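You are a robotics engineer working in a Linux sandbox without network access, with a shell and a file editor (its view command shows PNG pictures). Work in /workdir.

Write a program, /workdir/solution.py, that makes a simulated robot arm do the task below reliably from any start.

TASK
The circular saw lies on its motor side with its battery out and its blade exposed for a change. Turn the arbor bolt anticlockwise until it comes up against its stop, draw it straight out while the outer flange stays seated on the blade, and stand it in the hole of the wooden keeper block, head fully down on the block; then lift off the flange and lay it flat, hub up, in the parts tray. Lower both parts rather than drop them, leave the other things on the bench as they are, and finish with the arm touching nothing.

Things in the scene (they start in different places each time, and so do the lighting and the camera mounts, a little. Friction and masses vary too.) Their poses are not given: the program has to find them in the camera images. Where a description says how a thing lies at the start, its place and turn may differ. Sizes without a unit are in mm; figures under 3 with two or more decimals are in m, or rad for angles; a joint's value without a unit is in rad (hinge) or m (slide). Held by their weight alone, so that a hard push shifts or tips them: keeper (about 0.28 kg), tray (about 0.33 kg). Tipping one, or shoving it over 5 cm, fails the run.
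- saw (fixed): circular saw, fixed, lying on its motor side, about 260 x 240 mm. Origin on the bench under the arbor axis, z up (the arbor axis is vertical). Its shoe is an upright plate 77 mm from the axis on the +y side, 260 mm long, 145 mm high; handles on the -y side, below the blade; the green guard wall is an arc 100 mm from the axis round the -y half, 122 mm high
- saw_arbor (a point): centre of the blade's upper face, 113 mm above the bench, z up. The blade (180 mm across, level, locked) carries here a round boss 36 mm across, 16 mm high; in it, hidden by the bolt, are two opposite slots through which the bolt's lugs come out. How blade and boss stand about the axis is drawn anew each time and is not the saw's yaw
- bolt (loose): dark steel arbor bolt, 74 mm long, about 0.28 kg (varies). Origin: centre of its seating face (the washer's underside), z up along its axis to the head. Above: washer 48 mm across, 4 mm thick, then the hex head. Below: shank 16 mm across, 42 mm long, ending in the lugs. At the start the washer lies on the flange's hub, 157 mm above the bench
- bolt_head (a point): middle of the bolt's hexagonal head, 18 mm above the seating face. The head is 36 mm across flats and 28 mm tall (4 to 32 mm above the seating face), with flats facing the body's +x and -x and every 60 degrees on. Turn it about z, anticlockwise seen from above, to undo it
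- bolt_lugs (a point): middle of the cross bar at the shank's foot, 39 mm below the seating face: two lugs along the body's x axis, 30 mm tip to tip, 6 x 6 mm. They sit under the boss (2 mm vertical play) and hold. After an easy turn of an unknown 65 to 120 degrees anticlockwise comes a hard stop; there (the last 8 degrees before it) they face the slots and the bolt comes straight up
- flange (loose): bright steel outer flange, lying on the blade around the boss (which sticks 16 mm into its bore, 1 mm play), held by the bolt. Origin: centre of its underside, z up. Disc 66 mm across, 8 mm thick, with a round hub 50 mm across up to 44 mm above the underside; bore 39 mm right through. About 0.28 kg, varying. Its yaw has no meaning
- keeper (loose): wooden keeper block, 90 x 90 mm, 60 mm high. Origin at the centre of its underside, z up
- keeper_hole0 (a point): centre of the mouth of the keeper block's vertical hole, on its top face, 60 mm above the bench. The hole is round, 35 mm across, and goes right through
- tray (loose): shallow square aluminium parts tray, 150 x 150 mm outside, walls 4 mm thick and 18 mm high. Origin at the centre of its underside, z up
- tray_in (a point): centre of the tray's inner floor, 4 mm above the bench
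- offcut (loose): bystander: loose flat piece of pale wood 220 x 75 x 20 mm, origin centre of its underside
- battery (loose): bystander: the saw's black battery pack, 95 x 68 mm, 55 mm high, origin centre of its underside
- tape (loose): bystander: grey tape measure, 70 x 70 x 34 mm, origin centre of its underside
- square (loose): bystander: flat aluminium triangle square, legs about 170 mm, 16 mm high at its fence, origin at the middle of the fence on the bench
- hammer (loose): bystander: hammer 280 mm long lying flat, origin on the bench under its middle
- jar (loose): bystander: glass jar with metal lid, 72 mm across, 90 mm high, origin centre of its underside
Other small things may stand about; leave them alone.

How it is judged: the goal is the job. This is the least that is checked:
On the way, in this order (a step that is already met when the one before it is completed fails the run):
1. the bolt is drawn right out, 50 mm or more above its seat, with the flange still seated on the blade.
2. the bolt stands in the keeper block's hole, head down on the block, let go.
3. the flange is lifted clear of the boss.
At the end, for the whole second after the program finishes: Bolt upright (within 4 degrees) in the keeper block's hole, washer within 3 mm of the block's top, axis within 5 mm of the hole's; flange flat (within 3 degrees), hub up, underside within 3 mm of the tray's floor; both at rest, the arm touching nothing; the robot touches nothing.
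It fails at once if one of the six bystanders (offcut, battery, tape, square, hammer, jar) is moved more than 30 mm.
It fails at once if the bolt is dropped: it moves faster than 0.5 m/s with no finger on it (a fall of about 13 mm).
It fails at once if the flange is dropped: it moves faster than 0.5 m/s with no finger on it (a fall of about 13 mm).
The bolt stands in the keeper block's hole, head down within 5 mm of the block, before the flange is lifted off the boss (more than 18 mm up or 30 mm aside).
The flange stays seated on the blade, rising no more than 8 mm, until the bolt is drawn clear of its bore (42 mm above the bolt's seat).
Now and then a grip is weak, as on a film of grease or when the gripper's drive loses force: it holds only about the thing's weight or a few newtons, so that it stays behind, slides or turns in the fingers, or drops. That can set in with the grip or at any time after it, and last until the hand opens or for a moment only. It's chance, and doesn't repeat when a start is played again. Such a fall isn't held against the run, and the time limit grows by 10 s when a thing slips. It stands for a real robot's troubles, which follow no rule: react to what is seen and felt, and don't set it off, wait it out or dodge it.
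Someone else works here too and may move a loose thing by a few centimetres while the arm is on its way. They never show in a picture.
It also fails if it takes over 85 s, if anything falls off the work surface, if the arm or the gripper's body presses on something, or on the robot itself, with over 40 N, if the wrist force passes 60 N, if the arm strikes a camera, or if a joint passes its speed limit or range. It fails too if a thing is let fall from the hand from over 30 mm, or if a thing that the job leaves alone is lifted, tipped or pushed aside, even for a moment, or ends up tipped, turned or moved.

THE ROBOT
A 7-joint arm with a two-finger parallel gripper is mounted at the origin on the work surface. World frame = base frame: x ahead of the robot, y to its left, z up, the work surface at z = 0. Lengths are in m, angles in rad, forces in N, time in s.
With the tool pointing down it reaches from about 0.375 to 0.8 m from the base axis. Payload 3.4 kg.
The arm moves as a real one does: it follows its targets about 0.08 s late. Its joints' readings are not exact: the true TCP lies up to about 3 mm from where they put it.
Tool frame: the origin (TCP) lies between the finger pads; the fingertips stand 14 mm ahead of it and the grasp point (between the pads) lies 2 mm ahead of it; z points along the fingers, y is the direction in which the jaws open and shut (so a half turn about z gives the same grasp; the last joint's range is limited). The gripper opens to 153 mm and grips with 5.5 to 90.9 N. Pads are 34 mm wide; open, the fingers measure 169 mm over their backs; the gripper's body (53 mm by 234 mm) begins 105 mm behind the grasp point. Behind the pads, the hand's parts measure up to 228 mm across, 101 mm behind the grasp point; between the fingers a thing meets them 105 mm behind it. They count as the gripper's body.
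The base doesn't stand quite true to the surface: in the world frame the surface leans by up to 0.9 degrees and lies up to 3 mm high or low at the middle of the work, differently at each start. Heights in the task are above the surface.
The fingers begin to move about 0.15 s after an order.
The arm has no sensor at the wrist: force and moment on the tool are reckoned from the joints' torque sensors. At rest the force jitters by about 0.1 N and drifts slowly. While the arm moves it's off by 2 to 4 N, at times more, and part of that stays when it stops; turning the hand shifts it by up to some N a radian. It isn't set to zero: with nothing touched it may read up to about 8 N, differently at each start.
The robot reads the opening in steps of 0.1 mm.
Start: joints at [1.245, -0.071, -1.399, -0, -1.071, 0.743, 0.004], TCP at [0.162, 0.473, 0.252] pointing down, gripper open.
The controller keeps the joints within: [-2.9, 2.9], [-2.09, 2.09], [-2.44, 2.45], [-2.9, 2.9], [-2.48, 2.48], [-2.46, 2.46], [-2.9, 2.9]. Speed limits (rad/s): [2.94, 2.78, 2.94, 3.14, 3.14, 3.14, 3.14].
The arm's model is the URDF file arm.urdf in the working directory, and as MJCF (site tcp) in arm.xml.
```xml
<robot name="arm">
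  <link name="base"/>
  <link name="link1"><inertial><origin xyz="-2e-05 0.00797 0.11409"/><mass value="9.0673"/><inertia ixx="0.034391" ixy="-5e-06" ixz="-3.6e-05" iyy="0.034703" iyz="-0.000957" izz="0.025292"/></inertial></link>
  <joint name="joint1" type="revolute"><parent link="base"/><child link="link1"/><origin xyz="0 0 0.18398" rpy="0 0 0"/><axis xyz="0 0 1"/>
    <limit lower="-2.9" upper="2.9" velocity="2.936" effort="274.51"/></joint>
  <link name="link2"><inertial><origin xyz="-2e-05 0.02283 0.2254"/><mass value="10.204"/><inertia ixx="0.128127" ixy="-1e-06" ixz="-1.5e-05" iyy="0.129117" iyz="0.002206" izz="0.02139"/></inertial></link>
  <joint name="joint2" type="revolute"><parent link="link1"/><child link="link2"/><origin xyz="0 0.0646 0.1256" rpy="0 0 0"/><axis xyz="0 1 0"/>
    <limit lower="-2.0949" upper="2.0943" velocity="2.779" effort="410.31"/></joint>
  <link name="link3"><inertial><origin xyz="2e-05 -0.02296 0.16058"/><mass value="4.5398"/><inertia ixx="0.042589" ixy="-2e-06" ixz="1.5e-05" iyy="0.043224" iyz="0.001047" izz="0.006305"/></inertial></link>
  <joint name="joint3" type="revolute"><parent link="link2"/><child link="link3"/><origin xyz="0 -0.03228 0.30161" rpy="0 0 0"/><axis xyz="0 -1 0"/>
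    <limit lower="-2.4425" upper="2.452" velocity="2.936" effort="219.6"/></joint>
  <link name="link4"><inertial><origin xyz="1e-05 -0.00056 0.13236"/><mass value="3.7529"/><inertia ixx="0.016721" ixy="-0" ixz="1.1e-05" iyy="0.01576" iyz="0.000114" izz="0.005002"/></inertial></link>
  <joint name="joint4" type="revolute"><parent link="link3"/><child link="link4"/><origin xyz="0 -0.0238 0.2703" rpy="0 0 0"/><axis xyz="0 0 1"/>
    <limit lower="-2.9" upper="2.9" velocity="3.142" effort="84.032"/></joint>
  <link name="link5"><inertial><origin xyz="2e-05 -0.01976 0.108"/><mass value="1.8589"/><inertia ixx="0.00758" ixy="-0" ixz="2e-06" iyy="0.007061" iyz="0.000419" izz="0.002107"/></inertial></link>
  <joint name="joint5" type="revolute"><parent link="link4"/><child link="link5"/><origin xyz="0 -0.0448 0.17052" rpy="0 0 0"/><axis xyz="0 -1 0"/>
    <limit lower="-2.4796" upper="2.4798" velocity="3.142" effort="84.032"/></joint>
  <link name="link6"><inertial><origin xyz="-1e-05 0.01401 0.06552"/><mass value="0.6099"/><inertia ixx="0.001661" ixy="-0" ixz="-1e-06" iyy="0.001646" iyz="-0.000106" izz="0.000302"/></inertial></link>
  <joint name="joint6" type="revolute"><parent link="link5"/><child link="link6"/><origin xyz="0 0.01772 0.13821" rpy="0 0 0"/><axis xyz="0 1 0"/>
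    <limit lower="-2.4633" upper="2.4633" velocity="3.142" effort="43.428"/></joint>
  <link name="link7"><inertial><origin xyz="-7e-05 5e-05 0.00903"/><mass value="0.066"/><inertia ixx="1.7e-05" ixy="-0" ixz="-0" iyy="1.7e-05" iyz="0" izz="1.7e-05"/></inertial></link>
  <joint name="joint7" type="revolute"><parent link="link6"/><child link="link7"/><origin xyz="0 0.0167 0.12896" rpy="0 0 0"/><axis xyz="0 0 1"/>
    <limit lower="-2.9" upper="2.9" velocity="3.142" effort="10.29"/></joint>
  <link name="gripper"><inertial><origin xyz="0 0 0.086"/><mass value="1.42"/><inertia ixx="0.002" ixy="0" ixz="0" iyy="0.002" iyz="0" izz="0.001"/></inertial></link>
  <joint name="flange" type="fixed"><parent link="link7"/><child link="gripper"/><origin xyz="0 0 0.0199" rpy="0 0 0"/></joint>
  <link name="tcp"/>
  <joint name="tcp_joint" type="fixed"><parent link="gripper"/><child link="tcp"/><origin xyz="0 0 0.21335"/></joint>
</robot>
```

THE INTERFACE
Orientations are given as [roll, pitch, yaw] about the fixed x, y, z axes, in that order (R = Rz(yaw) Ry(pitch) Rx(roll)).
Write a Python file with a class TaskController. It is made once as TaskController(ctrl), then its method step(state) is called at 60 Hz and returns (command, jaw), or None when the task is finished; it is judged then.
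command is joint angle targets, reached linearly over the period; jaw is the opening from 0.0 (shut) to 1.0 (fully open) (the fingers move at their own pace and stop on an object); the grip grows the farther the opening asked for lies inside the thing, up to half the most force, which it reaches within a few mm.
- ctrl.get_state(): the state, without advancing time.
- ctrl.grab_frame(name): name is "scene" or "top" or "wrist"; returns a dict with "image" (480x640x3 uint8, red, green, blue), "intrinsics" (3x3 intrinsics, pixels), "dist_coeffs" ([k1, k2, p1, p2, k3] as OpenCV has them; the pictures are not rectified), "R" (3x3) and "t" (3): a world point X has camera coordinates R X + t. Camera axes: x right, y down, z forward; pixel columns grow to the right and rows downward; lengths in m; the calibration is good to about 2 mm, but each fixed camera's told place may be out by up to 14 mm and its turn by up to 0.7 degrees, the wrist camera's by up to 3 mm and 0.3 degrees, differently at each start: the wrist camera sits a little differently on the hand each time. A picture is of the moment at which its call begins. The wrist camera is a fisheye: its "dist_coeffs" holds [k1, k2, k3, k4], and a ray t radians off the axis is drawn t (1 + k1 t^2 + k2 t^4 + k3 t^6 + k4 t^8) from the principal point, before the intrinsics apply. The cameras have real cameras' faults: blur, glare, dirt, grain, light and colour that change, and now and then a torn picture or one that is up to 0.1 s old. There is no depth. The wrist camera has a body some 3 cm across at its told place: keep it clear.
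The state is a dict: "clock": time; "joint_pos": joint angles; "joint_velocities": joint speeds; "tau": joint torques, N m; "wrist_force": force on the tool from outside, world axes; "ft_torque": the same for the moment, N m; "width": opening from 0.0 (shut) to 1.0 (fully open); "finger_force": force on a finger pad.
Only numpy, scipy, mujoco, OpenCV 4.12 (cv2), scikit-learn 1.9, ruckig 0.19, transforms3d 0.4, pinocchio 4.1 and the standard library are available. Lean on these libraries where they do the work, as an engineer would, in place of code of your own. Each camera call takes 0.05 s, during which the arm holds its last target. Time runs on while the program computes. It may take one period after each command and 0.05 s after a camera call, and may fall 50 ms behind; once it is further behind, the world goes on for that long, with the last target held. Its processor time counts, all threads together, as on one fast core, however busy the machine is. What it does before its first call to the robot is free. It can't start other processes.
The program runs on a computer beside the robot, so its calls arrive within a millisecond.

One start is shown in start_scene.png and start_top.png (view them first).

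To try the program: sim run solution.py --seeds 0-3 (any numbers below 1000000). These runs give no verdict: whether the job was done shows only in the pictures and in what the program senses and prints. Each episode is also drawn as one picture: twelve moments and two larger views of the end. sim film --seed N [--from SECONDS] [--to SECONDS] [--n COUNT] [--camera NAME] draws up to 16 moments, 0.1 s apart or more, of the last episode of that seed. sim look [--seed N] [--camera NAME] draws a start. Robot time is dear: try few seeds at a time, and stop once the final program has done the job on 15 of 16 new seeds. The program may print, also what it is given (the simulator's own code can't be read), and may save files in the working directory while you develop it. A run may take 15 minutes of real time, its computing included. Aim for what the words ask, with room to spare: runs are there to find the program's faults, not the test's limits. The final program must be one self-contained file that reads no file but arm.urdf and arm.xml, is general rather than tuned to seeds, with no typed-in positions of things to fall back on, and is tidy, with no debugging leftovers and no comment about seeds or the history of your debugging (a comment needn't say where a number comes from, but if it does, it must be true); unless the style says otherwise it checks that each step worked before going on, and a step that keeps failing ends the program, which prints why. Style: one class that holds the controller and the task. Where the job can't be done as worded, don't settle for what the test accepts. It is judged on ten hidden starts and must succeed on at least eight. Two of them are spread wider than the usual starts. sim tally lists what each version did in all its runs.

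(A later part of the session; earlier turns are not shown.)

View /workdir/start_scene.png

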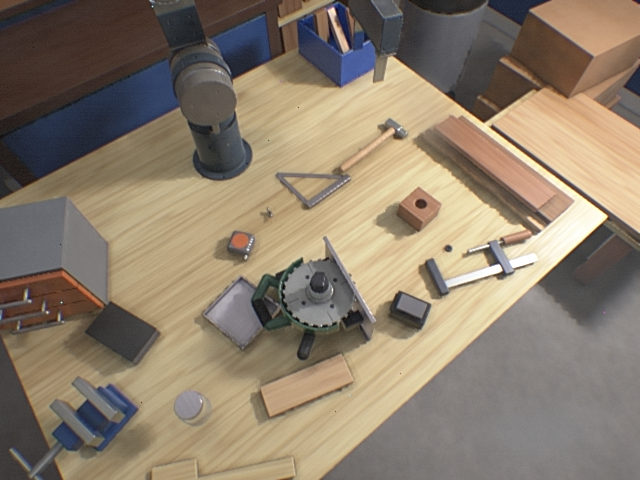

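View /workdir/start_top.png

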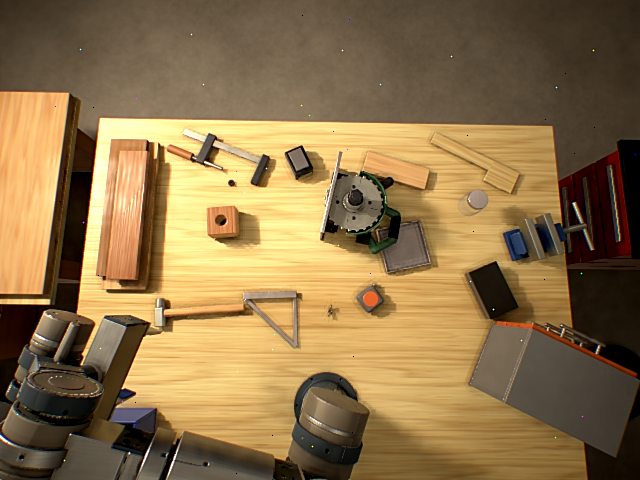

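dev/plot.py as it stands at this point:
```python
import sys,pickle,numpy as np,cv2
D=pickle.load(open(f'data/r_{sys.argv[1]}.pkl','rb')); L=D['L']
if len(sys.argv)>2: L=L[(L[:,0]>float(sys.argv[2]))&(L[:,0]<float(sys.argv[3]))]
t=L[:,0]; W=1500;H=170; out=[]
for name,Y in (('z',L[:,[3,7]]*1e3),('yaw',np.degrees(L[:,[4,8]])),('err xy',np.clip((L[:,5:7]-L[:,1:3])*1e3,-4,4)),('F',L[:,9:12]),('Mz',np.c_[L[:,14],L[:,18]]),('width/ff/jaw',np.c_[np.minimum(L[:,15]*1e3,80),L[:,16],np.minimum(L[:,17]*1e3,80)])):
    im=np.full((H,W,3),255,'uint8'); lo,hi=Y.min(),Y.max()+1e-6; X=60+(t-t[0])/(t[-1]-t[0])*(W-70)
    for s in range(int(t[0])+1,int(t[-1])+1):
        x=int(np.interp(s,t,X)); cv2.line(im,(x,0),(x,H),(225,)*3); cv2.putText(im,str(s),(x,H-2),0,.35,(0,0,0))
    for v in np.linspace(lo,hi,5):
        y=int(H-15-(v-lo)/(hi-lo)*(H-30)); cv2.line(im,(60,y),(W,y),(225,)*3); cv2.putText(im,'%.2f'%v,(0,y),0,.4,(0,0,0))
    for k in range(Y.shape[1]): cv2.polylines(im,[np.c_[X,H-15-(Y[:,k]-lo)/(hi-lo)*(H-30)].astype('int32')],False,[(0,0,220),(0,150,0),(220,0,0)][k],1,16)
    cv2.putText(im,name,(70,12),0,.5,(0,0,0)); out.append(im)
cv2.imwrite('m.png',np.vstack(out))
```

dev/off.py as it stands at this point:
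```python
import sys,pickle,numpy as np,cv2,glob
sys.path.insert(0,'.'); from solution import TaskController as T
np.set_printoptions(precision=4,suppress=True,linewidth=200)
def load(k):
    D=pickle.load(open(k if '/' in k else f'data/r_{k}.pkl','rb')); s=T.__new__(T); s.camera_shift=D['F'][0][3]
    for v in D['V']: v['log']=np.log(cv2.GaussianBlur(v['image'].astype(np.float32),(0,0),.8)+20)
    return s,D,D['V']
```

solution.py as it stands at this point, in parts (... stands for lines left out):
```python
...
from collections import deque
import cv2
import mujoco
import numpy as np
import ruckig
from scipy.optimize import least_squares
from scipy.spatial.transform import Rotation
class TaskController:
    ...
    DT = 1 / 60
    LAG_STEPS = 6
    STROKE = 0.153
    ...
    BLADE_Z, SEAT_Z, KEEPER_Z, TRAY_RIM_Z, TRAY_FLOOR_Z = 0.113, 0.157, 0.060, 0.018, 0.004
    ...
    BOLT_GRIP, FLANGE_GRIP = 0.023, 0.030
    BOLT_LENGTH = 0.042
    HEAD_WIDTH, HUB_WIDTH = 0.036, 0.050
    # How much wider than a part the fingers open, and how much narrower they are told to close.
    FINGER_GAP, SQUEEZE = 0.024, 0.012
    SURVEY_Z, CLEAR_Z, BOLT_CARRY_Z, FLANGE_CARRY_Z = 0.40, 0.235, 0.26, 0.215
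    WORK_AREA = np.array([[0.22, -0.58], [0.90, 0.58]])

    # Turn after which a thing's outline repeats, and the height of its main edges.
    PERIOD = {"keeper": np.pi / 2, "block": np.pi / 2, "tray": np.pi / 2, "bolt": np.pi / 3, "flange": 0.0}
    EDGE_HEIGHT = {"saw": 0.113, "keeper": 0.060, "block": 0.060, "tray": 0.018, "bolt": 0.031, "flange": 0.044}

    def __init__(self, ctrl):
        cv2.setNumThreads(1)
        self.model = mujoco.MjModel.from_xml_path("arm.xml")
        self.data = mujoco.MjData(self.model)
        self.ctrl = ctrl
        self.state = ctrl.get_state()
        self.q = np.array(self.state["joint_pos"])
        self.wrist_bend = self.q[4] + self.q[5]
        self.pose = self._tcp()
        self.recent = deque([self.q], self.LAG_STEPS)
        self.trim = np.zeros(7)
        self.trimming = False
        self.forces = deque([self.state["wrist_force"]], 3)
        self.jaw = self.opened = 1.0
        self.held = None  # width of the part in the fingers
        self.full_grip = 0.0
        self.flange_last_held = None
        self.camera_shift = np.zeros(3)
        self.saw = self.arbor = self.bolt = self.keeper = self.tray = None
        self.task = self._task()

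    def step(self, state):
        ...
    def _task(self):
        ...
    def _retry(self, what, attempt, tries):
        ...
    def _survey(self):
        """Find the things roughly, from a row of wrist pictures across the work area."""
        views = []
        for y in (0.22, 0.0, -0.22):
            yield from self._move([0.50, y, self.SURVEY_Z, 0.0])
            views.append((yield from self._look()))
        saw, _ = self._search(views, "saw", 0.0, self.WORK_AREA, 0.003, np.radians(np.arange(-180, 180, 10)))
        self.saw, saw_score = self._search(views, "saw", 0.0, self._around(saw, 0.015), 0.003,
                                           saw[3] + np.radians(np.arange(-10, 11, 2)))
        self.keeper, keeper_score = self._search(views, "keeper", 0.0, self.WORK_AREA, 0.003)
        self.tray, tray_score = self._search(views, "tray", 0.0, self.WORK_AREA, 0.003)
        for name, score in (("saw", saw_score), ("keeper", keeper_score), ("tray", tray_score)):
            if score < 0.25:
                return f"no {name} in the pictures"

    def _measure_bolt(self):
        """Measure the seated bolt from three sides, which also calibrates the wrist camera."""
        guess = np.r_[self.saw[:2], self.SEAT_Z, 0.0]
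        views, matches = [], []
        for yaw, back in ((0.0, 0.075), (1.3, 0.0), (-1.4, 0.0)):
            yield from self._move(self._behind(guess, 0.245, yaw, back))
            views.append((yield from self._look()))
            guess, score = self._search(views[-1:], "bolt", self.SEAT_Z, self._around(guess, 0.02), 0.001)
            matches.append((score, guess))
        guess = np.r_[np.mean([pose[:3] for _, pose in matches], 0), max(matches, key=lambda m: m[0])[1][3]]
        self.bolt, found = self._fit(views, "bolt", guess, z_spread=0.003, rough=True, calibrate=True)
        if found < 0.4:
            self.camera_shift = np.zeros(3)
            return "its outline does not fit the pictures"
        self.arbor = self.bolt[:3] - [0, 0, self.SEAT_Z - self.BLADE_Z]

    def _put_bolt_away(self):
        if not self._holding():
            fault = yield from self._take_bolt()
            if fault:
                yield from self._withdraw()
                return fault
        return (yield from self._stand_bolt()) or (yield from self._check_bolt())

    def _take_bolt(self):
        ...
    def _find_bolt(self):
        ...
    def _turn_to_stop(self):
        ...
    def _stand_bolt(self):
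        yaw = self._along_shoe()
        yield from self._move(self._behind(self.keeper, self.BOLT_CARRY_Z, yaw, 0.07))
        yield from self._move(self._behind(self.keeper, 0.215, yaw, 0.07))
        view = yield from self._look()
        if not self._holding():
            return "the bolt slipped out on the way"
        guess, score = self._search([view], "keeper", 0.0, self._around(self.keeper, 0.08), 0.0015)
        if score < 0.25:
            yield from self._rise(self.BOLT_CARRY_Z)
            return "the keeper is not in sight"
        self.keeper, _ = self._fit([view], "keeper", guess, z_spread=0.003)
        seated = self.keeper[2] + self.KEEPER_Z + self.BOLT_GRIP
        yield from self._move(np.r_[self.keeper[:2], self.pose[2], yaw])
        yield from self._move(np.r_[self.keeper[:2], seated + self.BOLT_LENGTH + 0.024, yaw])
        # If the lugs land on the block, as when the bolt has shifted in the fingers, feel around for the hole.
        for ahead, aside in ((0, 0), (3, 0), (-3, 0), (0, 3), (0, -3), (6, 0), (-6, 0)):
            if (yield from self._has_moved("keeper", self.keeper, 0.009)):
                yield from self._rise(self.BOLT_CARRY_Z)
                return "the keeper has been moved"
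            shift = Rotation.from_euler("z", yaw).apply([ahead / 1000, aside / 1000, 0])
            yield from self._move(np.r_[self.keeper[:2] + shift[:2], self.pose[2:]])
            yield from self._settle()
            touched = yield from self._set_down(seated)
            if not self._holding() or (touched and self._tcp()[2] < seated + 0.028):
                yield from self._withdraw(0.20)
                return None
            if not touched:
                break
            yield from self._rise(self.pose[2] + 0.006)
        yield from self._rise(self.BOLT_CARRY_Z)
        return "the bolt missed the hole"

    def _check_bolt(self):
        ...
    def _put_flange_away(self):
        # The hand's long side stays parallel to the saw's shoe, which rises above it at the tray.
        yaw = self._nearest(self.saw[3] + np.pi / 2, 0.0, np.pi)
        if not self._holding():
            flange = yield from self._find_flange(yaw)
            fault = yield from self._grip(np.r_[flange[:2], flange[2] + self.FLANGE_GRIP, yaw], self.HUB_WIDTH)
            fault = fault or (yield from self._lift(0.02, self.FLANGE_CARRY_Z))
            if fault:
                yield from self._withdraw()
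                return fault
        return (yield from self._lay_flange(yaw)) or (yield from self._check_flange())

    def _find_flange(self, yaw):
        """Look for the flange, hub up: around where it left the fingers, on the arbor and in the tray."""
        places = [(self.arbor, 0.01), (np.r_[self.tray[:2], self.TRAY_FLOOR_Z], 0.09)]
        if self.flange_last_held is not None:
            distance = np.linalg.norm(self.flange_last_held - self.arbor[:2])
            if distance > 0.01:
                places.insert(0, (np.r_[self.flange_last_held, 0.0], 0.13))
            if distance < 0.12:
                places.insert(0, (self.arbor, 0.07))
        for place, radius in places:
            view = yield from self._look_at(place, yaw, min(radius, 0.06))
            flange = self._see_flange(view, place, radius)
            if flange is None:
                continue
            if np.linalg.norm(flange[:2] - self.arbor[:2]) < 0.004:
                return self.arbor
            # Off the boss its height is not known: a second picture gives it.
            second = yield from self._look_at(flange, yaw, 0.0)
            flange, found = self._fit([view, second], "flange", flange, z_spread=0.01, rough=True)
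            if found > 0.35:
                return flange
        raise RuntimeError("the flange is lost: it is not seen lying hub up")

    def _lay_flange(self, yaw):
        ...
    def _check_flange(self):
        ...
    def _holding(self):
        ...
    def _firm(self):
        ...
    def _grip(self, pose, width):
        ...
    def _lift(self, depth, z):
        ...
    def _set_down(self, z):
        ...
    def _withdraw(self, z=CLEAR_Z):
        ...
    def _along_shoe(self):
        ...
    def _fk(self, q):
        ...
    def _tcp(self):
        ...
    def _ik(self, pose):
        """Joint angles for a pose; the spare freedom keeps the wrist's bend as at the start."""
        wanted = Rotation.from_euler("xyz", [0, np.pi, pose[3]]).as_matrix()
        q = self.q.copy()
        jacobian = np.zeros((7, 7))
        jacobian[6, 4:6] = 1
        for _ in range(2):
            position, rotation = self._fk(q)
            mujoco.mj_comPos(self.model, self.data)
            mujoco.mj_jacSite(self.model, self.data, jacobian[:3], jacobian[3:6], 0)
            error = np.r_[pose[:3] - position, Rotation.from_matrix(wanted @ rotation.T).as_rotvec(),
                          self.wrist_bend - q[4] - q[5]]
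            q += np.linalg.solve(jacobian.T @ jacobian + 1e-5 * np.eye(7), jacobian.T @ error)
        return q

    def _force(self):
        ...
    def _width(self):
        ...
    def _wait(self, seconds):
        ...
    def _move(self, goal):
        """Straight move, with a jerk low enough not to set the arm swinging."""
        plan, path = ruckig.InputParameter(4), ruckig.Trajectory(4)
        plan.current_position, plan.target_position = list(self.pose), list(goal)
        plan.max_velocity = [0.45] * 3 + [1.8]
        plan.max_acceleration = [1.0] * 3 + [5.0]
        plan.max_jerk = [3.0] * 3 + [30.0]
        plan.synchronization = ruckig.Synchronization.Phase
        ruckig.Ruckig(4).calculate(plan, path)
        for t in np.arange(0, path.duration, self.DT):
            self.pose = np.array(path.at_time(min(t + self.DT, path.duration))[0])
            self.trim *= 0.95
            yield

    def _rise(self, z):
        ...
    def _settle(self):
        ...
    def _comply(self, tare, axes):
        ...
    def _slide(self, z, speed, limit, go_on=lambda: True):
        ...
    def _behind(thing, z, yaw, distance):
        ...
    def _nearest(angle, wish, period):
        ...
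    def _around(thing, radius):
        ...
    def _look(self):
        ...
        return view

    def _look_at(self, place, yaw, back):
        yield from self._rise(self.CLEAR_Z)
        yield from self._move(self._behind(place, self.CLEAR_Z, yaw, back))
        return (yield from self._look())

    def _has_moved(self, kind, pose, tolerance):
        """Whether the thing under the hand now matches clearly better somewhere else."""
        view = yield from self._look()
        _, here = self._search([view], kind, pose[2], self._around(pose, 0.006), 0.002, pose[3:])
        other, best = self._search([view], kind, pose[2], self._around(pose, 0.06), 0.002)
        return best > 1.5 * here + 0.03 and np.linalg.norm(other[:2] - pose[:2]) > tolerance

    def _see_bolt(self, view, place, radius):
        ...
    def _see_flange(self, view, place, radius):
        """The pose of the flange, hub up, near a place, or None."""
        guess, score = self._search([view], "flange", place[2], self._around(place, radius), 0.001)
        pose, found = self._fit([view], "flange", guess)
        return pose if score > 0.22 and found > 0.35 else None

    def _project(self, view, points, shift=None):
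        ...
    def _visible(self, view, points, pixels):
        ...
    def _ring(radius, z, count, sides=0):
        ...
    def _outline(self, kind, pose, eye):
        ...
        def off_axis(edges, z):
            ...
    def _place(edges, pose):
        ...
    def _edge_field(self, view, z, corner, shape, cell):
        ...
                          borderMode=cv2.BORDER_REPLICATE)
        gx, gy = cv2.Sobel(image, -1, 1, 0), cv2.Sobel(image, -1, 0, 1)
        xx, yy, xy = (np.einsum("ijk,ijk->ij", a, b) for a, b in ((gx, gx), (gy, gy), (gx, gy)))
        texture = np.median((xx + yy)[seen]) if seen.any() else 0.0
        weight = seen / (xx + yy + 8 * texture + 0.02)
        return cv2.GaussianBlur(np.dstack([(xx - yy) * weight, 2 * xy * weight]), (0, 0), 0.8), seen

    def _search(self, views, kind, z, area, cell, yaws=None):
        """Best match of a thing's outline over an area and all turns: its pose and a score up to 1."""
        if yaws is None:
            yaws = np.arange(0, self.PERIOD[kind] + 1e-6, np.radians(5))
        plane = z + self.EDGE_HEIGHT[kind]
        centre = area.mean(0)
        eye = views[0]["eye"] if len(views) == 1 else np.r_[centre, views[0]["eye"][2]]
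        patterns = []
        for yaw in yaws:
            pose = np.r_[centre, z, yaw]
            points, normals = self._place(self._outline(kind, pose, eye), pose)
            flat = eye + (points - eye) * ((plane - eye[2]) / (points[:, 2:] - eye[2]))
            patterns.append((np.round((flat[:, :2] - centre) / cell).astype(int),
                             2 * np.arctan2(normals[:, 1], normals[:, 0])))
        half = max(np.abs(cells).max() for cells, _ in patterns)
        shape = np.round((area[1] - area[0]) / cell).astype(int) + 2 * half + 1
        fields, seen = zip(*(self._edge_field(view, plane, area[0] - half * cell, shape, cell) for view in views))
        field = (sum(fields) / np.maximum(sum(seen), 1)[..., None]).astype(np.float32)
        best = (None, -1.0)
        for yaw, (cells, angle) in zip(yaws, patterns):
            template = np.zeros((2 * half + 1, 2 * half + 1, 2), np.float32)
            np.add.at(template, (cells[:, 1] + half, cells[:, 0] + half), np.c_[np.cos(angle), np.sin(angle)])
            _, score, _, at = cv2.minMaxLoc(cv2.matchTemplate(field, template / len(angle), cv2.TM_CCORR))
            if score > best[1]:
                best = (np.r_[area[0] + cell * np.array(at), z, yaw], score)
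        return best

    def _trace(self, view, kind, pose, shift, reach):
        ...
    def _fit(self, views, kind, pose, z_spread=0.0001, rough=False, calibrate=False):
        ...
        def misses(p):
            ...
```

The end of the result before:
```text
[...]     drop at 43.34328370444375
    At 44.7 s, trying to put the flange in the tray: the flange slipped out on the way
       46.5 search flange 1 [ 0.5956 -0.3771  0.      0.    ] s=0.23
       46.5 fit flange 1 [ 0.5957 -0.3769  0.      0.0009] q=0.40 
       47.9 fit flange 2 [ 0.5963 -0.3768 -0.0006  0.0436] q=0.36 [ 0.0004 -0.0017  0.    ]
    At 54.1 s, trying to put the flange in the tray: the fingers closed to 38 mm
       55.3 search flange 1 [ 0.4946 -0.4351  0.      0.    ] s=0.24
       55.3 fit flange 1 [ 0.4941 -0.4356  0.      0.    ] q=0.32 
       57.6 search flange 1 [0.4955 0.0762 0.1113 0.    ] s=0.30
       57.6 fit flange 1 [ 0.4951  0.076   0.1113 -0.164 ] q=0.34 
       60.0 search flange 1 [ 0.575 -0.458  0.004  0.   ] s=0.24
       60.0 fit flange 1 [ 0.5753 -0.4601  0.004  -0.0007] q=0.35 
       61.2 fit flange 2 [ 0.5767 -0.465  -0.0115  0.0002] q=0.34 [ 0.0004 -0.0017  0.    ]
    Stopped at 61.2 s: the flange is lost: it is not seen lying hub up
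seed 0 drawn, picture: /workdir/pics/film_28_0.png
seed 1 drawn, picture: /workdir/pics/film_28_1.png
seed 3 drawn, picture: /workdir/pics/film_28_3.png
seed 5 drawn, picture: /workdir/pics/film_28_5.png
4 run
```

```bash
cd /workdir; python dev/plot.py c15e4135 13 30; cp m.png m3.png; python - <<'E'
import sys; sys.path.insert(0,'dev')
from off import *
I=[]
for k,ts in (('bb6caf39',(50.2,52.6,53.8)),('515cfb12',(47.7,48.9,63)),('95298c52',(46.5,55.3,60)),('c15e4135',(52.2,54.8,56.9))):
    s,D,V=load(k); I.append(np.hstack([min(V,key=lambda v:abs(v['clock']-t))['image'][:370,:,::-1] for t in ts]))
cv2.imwrite('m.png',np.vstack(I))
E
```

View /workdir/m.png

View /workdir/m3.png

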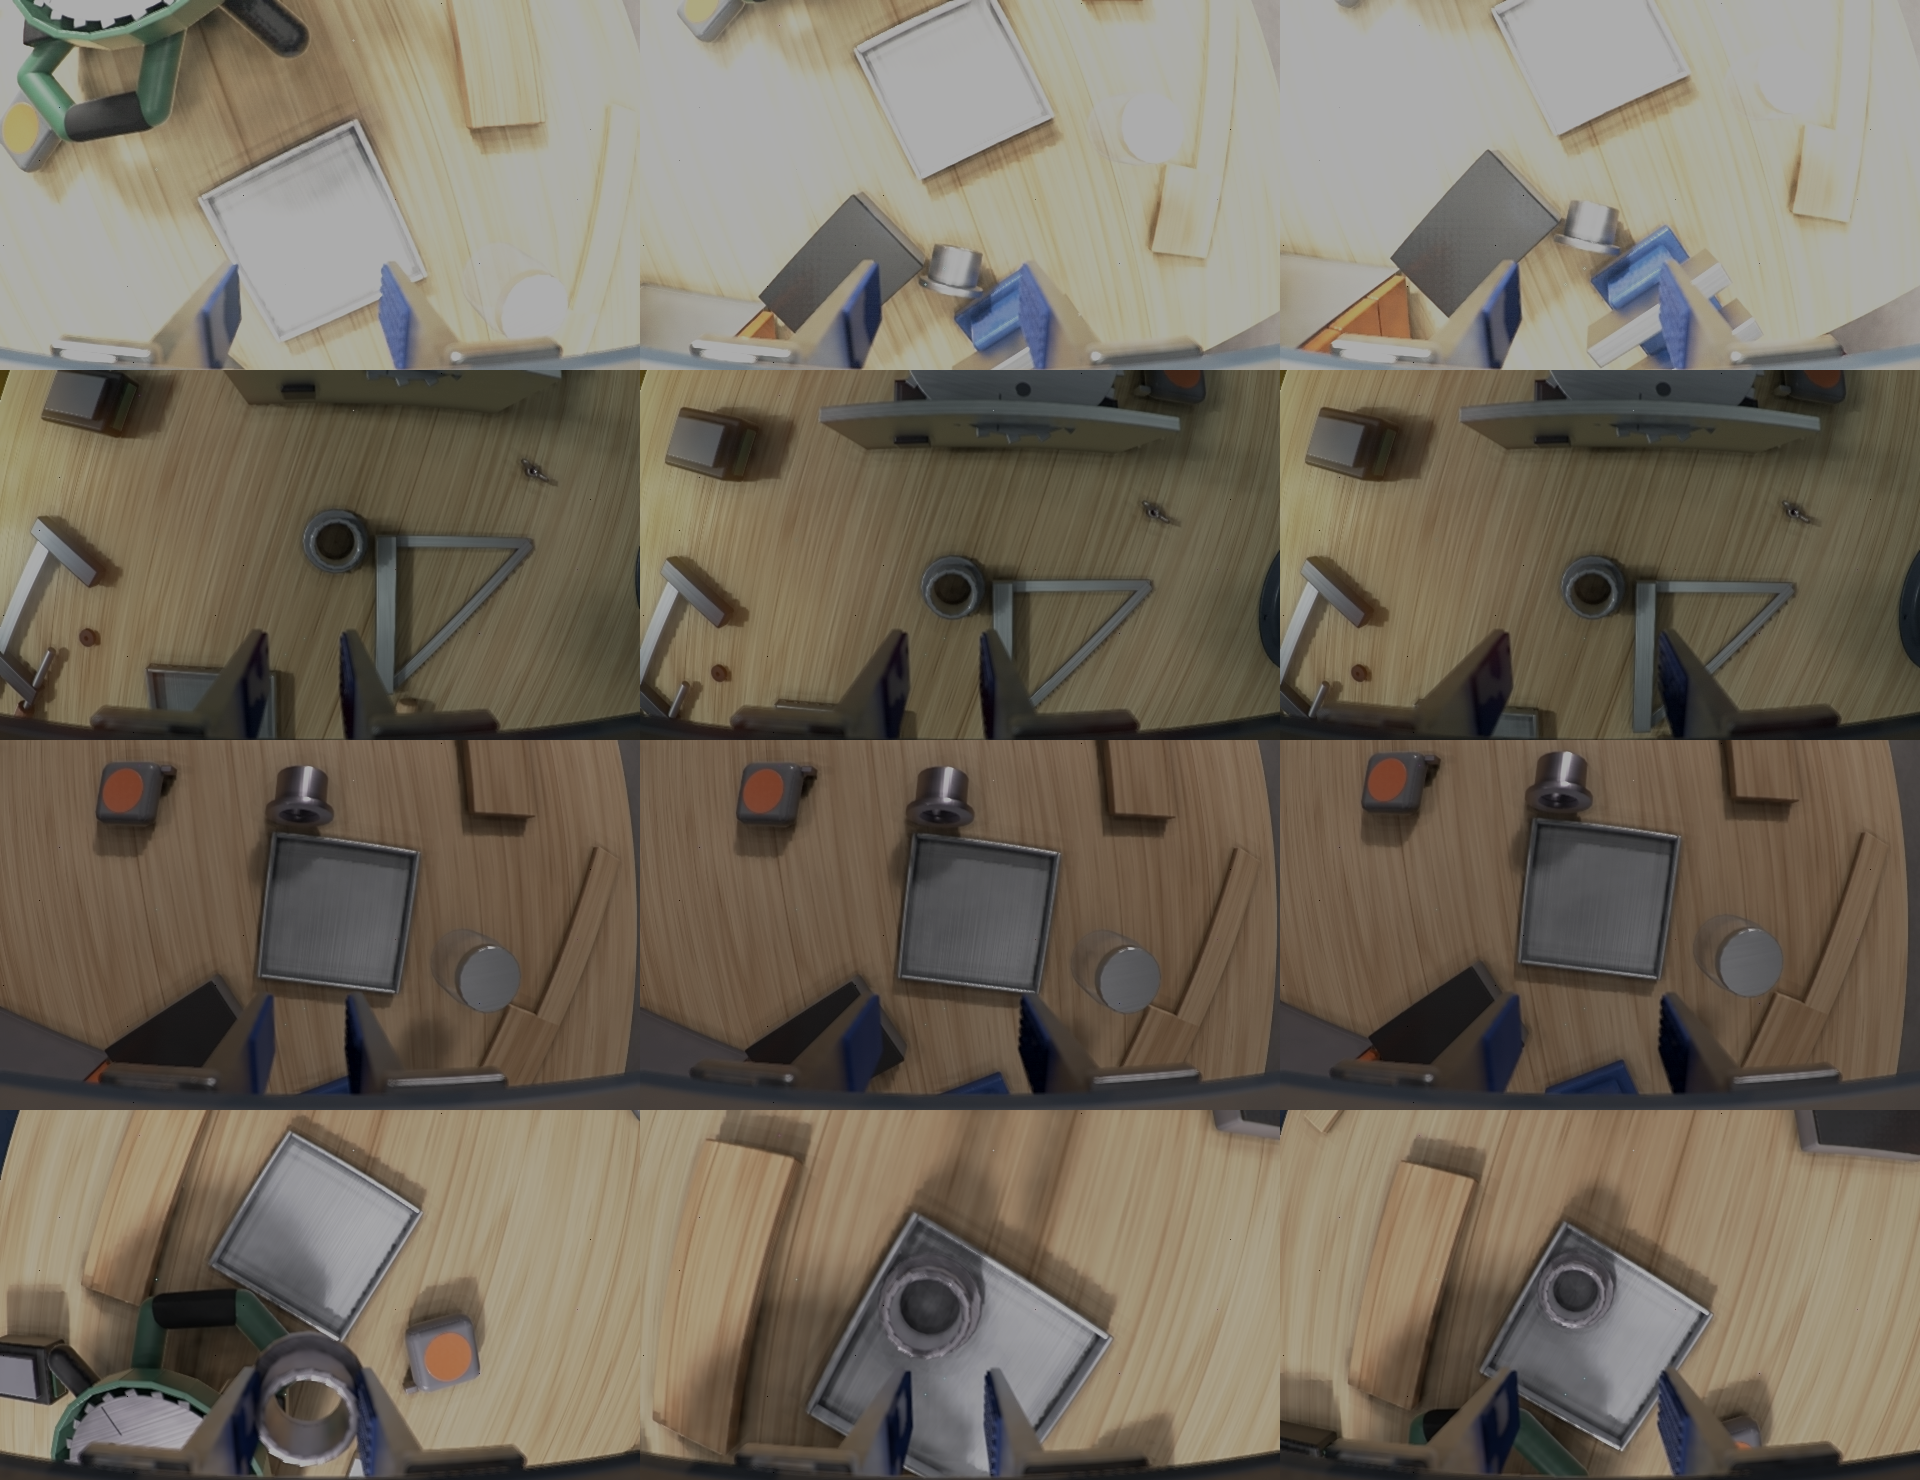

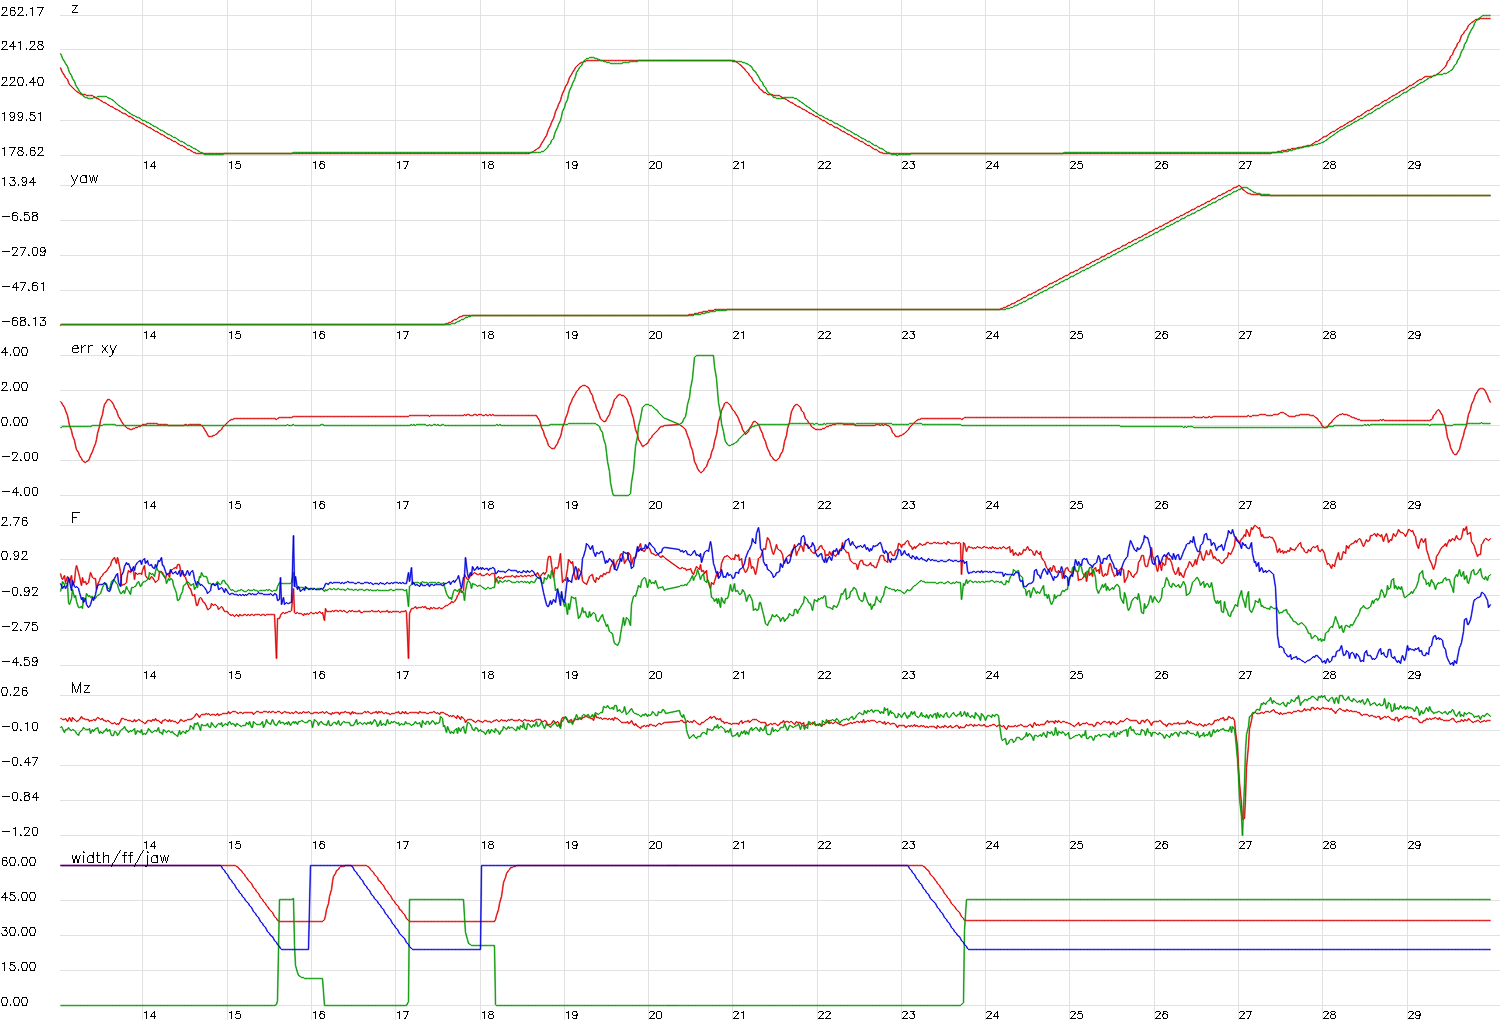

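```bash
cd /workdir; python - <<'E'
s=open('solution.py').read()
def R(a,b):
    global s
    assert a in s,a
    s=s.replace(a,b)
R("self.wrist_bend = self.q[4] + self.q[5]","self.bend_ratio = self.q[2] / self.q[4]")
R("jacobian[6, 4:6] = 1","jacobian[6, [2, 4]] = 1, -self.bend_ratio")
R("self.wrist_bend - q[4] - q[5]]","self.bend_ratio * q[4] - q[2]]")
R("the spare freedom keeps the wrist's bend as at the start","the spare freedom makes joints 3 and 5 bend in proportion")
R("[0.45] * 3 + [1.8]","[0.45] * 3 + [1.5]")
R('''        if not self._holding():
            fault = yield from self._take_bolt()''','''        if not self._holding():
            self.held, self.jaw = None, self.opened
            fault = yield from self._take_bolt()''')
R('''            flange = yield from self._find_flange(yaw)
            fault = yield from self._grip(np.r_[flange[:2], flange[2] + self.FLANGE_GRIP, yaw], self.HUB_WIDTH)
''','''            self.held, self.jaw = None, self.opened
            yield from self._rise(self.CLEAR_Z)
            flange = self.arbor if self.flange_last_held is None else (yield from self._find_flange(yaw))
            fault = yield from self._grip(np.r_[flange[:2], flange[2] + self.FLANGE_GRIP, yaw], self.HUB_WIDTH)
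''')
a=s.index("        places = [(self.arbor, 0.01)"); b=s.index("        raise RuntimeError(\"the flange is lost")
s=s[:a]+'''        from_arbor = np.linalg.norm(self.flange_last_held - self.arbor[:2])
        places = [(self.arbor, 0.07)] if from_arbor < 0.12 else []
        places += [(np.r_[self.flange_last_held, 0.0], 0.14), (np.r_[self.tray[:2], self.TRAY_FLOOR_Z], 0.14)]
        for place, radius in places:
            view = yield from self._look_at(place, yaw, 0.05)
            flange = self._see_flange(view, place, radius)
            if flange is None or not 0.35 < np.linalg.norm(flange[:2]) < 0.8:
                continue
            if np.linalg.norm(flange[:2] - self.arbor[:2]) < 0.004:
                return self.arbor
            # Off the boss its height is not known: a second picture gives it.
            second = yield from self._look_at(flange, yaw, 0.0)
            flange, found = self._fit([view, second], "flange", flange, z_spread=0.01, rough=True)
            if found > 0.55:
                # A higher grip keeps the fingertips above low things lying beside it.
                return flange + [0, 0, 0.006, 0]
'''+s[b:]
R("around where it left the fingers, on the arbor and in the tray","on the blade, around where it left the fingers and around the tray")
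R("score > 0.22 and found > 0.35","score > 0.25 and found > 0.42")
a=s.index("        views = []\n        for y in"); b=s.index("        saw, _ = self._search")
s=s[:a]+'''        views = self.survey_views
        x, side = (0.57, -1) if views else (0.50, 1)
        for y in (0.22, 0.0, -0.22):
            yield from self._move([x, side * y, self.SURVEY_Z, 0.0])
            views.append((yield from self._look()))
'''+s[b:]
R("across the work area.","across the work area; a second try adds a row.")
R("        self.saw = self.arbor","        self.survey_views = []\n        self.saw = self.arbor")
open('solution.py','w').write(s)
E
python - <<'E'
import sys; sys.path.insert(0,'/workdir/dev')
import os; os.chdir('/workdir')
from off import *
class C:
    def get_state(s): return dict(joint_pos=np.array([1.245,-.071,-1.399,0,-1.071,.743,.004]),wrist_force=np.zeros(3))
for z in (.03,.26,.40):
  s=T(C()); 
  for goal in ([.5,0,z,0],[.28,0,z,0],[.375,0,z,0],[.57,.22,z,0],[.75,0,z,0],[.8,0,z,0]):
    p0=s.pose.copy()
    for a in np.linspace(0,1,80): s.pose=p0+(np.array(goal)-p0)*a; s.q=s._ik(s.pose)
    print(goal,s.q.round(2),np.abs(s._fk(s.q)[0]-goal[:3]).max().round(4), 'maxz',s.data.xpos[:,2].max().round(2))
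for fn in sorted(glob.glob('data/r_*.pkl')):
    s,D,V=load(fn); s.camera_shift=np.zeros(3); out=''
    for kind in ('saw','keeper','tray'):
        yw=np.radians(np.arange(-180,180,10)) if kind=='saw' else None
        p,sc=s._search(V[:3],kind,0,s.WORK_AREA,.003,yw); A=s.WORK_AREA.copy(); B=A.copy(); A[1,1]=p[1]-.05; B[0,1]=p[1]+.05
        out+=' %s %.2f/%.2f'%(kind,sc,max(s._search(V[:3],kind,0,a,.003,yw)[1] for a in (A,B)))
    print(fn,out)
E
```

```text
[0.5, 0, 0.03, 0] [ 0.    0.15 -1.6   0.   -1.23  0.16  0.  ] 0.0 maxz 0.61
[0.28, 0, 0.03, 0] [ 0.01 -0.45 -2.14  0.   -1.64 -0.19  0.01] 0.0 maxz 0.58
[0.375, 0, 0.03, 0] [ 0.   -0.17 -1.91 -0.   -1.46 -0.07  0.  ] 0.0 maxz 0.61
[0.57, 0.22, 0.03, 0] [ 0.37  0.41 -1.31 -0.   -1.01  0.41  0.37] 0.0 maxz 0.59
[0.75, 0, 0.03, 0] [ 0.    0.77 -0.88  0.   -0.68  0.81  0.  ] 0.0 maxz 0.53
[0.8, 0, 0.03, 0] [ 0.    0.94 -0.68 -0.   -0.52  1.    0.  ] 0.0 maxz 0.49
[0.5, 0, 0.26, 0] [ 0.   -0.07 -1.39  0.   -1.06  0.76  0.  ] 0.0 maxz 0.72
[0.28, 0, 0.26, 0] [ 0.01 -0.71 -1.82  0.   -1.4   0.63  0.01] 0.0 maxz 0.73
[0.375, 0, 0.26, 0] [ 0.   -0.42 -1.65 -0.   -1.26  0.65  0.  ] 0.0 maxz 0.73
[0.57, 0.22, 0.26, 0] [ 0.37  0.23 -1.11 -0.   -0.85  0.95  0.37] 0.0 maxz 0.7
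[0.75, 0, 0.26, 0] [ 0.    0.68 -0.64  0.   -0.49  1.33  0.  ] 0.0 maxz 0.65
[0.8, 0, 0.26, 0] [ 0.    0.92 -0.36 -0.   -0.28  1.59  0.  ] 0.0 maxz 0.62
[0.5, 0, 0.4, 0] [ 0.   -0.06 -1.15  0.   -0.88  1.18  0.  ] 0.0 maxz 0.82
[0.28, 0, 0.4, 0] [ 0.01 -0.65 -1.54  0.   -1.18  1.08  0.01] 0.0 maxz 0.83
[0.375, 0, 0.4, 0] [ 0.   -0.4  -1.39 -0.   -1.07  1.08  0.  ] 0.0 maxz 0.83
[0.57, 0.22, 0.4, 0] [ 0.37  0.26 -0.86 -0.   -0.66  1.36  0.37] 0.0 maxz 0.79
[0.75, 0, 0.4, 0] [ 0.    0.9  -0.17 -0.   -0.13  1.95  0.  ] 0.0 maxz 0.76
[0.8, 0, 0.4, 0] [  1.7   -3.7   -5.39   3.57  -4.13  21.77 -14.42] 0.8616 maxz 0.31
data/r_515cfb12.pkl  saw 0.42/0.26 keeper 0.49/0.22 tray 0.65/0.33
data/r_57fb956a.pkl  saw 0.40/0.25 keeper 0.45/0.25 tray 0.71/0.30
data/r_61609b59.pkl  saw 0.37/0.23 keeper 0.56/0.23 tray 0.73/0.32
data/r_6ed5ef34.pkl  saw 0.38/0.24 keeper 0.58/0.26 tray 0.72/0.34
data/r_6f8a48dd.pkl  saw 0.37/0.22 keeper 0.44/0.26 tray 0.64/0.32
data/r_834e18a4.pkl  saw 0.38/0.25 keeper 0.46/0.26 tray 0.65/0.34
data/r_95298c52.pkl  saw 0.35/0.26 keeper 0.60/0.26 tray 0.69/0.30
data/r_b2d2a19e.pkl  saw 0.40/0.24 keeper 0.63/0.25 tray 0.67/0.32
data/r_bb6caf39.pkl  saw 0.42/0.27 keeper 0.69/0.28 tray 0.69/0.41
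data/r_c15e4135.pkl  saw 0.42/0.22 keeper 0.56/0.27 tray 0.60/0.45
data/r_dddf5a49.pkl  saw 0.40/0.22 keeper 0.43/0.25 tray 0.64/0.33
data/r_e8e85a78.pkl  saw 0.36/0.27 keeper 0.62/0.24 tray 0.62/0.31
data/r_f02b48ed.pkl  saw 0.42/0.26 keeper 0.62/0.22 tray 0.67/0.30
```

```bash
cd /workdir; python - <<'E'
s=open('solution.py').read()
def R(a,b):
    global s
    assert a in s,a
    s=s.replace(a,b)
a=s.index("        saw, _ = self._search"); b=s.index("    def _measure_bolt")
s=s[:a]+'''        poses = []
        for kind in ("saw", "keeper", "tray"):
            pose, score = self._spot(views, kind, poses)
            if score < 0.33:
                return f"no {kind} in the pictures"
            poses.append(pose)
        self.saw, self.keeper, self.tray = poses

'''+s[b:]
R('''    def _has_moved(''','''    def _spot(self, views, kind, taken):
        """Find a thing anywhere in the work area but at the taken places: its pose and score.

        All pictures together propose places; each is then judged in the two pictures that show it best.
        """
        tried, rated = list(taken), []
        for _ in range(3):
            guess, _ = self._search(views, kind, 0.0, self.WORK_AREA, 0.003, avoid=tried)
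            tried.append(guess)
            yaws = guess[3] + np.radians(np.arange(-9, 10, 3))
            matches = [self._search([view], kind, 0.0, self._around(guess, 0.012), 0.002, yaws) for view in views]
            matches.sort(key=lambda match: -match[1])
            rated.append((matches[0][0], (2 * matches[0][1] + matches[1][1]) / 3))
        return max(rated, key=lambda match: match[1])

    def _has_moved(''')
R("area, cell, yaws=None):","area, cell, yaws=None, avoid=()):")
R('''            yaws = np.arange(0, self.PERIOD[kind] + 1e-6, np.radians(5))''','''            yaws = np.radians(self.TURNS[kind])''')
R('''            _, score, _, at = cv2.minMaxLoc(cv2.matchTemplate(field, template / len(angle), cv2.TM_CCORR))
''','''            scores = cv2.matchTemplate(field, template / len(angle), cv2.TM_CCORR)
            for place in avoid:
                cv2.circle(scores, np.int32((place[:2] - area[0]) / cell).tolist(), int(0.08 / cell), -1, -1)
            _, score, _, at = cv2.minMaxLoc(scores)
''')
a=s.index("    # Turn after which"); b=s.index("    EDGE_HEIGHT")
s=s[:a]+'''    # Per outline: the turns to try, in degrees, and the height of its main edges.
    # "block" is the keeper with its hole covered.
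    TURNS = {"saw": range(-180, 180, 10), "keeper": range(0, 90, 5), "block": range(0, 90, 5),
             "tray": range(0, 90, 5), "bolt": range(0, 60, 5), "flange": [0]}
'''+s[b:]
open('solution.py','w').write(s)
E
cat > dev/sv.py <<'E'
from off import *
import time
class S(T):
    def _search(s,v,*a,**k):
        r=T._search(s,v,*a,**k); s.rec.append(r[1]); return r
for fn in sorted(glob.glob('data/r_*.pkl')):
    s,D,V=load(fn); s.__class__=S; s.camera_shift=np.zeros(3); out=''; P=[]; t0=time.time()
    for kind in ('saw','keeper','tray'):
        s.rec=[]; p,sc=s._spot(V[:3],kind,P); P.append(p); r=np.sort(np.array(s.rec).reshape(3,4)[:,1:],1); r=(2*r[:,2]+r[:,1])/3
        out+=' %s %s'%(kind,r.round(2))
    print(fn,out,'%.1fs'%(time.time()-t0),np.degrees(P[0][3]).round())
E
python dev/sv.py
```

```text
data/r_515cfb12.pkl  saw [0.43 0.2  0.14] keeper [0.51 0.12 0.18] tray [0.69 0.3  0.42] 3.2s 20.0
data/r_57fb956a.pkl  saw [0.39 0.08 0.2 ] keeper [0.48 0.17 0.24] tray [0.62 0.36 0.29] 3.2s 13.0
data/r_61609b59.pkl  saw [0.37 0.16 0.1 ] keeper [0.43 0.14 0.24] tray [0.8  0.27 0.29] 3.2s -9.0
data/r_6ed5ef34.pkl  saw [0.44 0.15 0.09] keeper [0.6  0.22 0.13] tray [0.76 0.36 0.28] 3.3s -10.0
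data/r_6f8a48dd.pkl  saw [0.44 0.16 0.08] keeper [0.43 0.18 0.23] tray [0.84 0.27 0.31] 3.2s -17.0
data/r_834e18a4.pkl  saw [0.36 0.21 0.16] keeper [0.47 0.15 0.25] tray [0.76 0.28 0.42] 3.2s 10.0
data/r_95298c52.pkl  saw [0.35 0.17 0.13] keeper [0.64 0.17 0.28] tray [0.72 0.25 0.25] 3.2s -9.0
data/r_b2d2a19e.pkl  saw [0.37 0.16 0.08] keeper [0.68 0.17 0.14] tray [0.67 0.34 0.28] 3.1s -13.0
data/r_bb6caf39.pkl  saw [0.4  0.11 0.17] keeper [0.7  0.11 0.15] tray [0.73 0.33 0.29] 3.4s -11.0
data/r_c15e4135.pkl  saw [0.44 0.13 0.1 ] keeper [0.41 0.24 0.22] tray [0.69 0.41 0.26] 3.3s 14.0
data/r_dddf5a49.pkl  saw [0.4  0.16 0.19] keeper [0.42 0.18 0.15] tray [0.67 0.3  0.27] 3.1s -17.0
data/r_e8e85a78.pkl  saw [0.39 0.17 0.13] keeper [0.66 0.22 0.15] tray [0.74 0.3  0.26] 3.3s -17.0
data/r_f02b48ed.pkl  saw [0.43 0.09 0.09] keeper [0.72 0.11 0.18] tray [0.76 0.32 0.29] 3.3s -20.0
```

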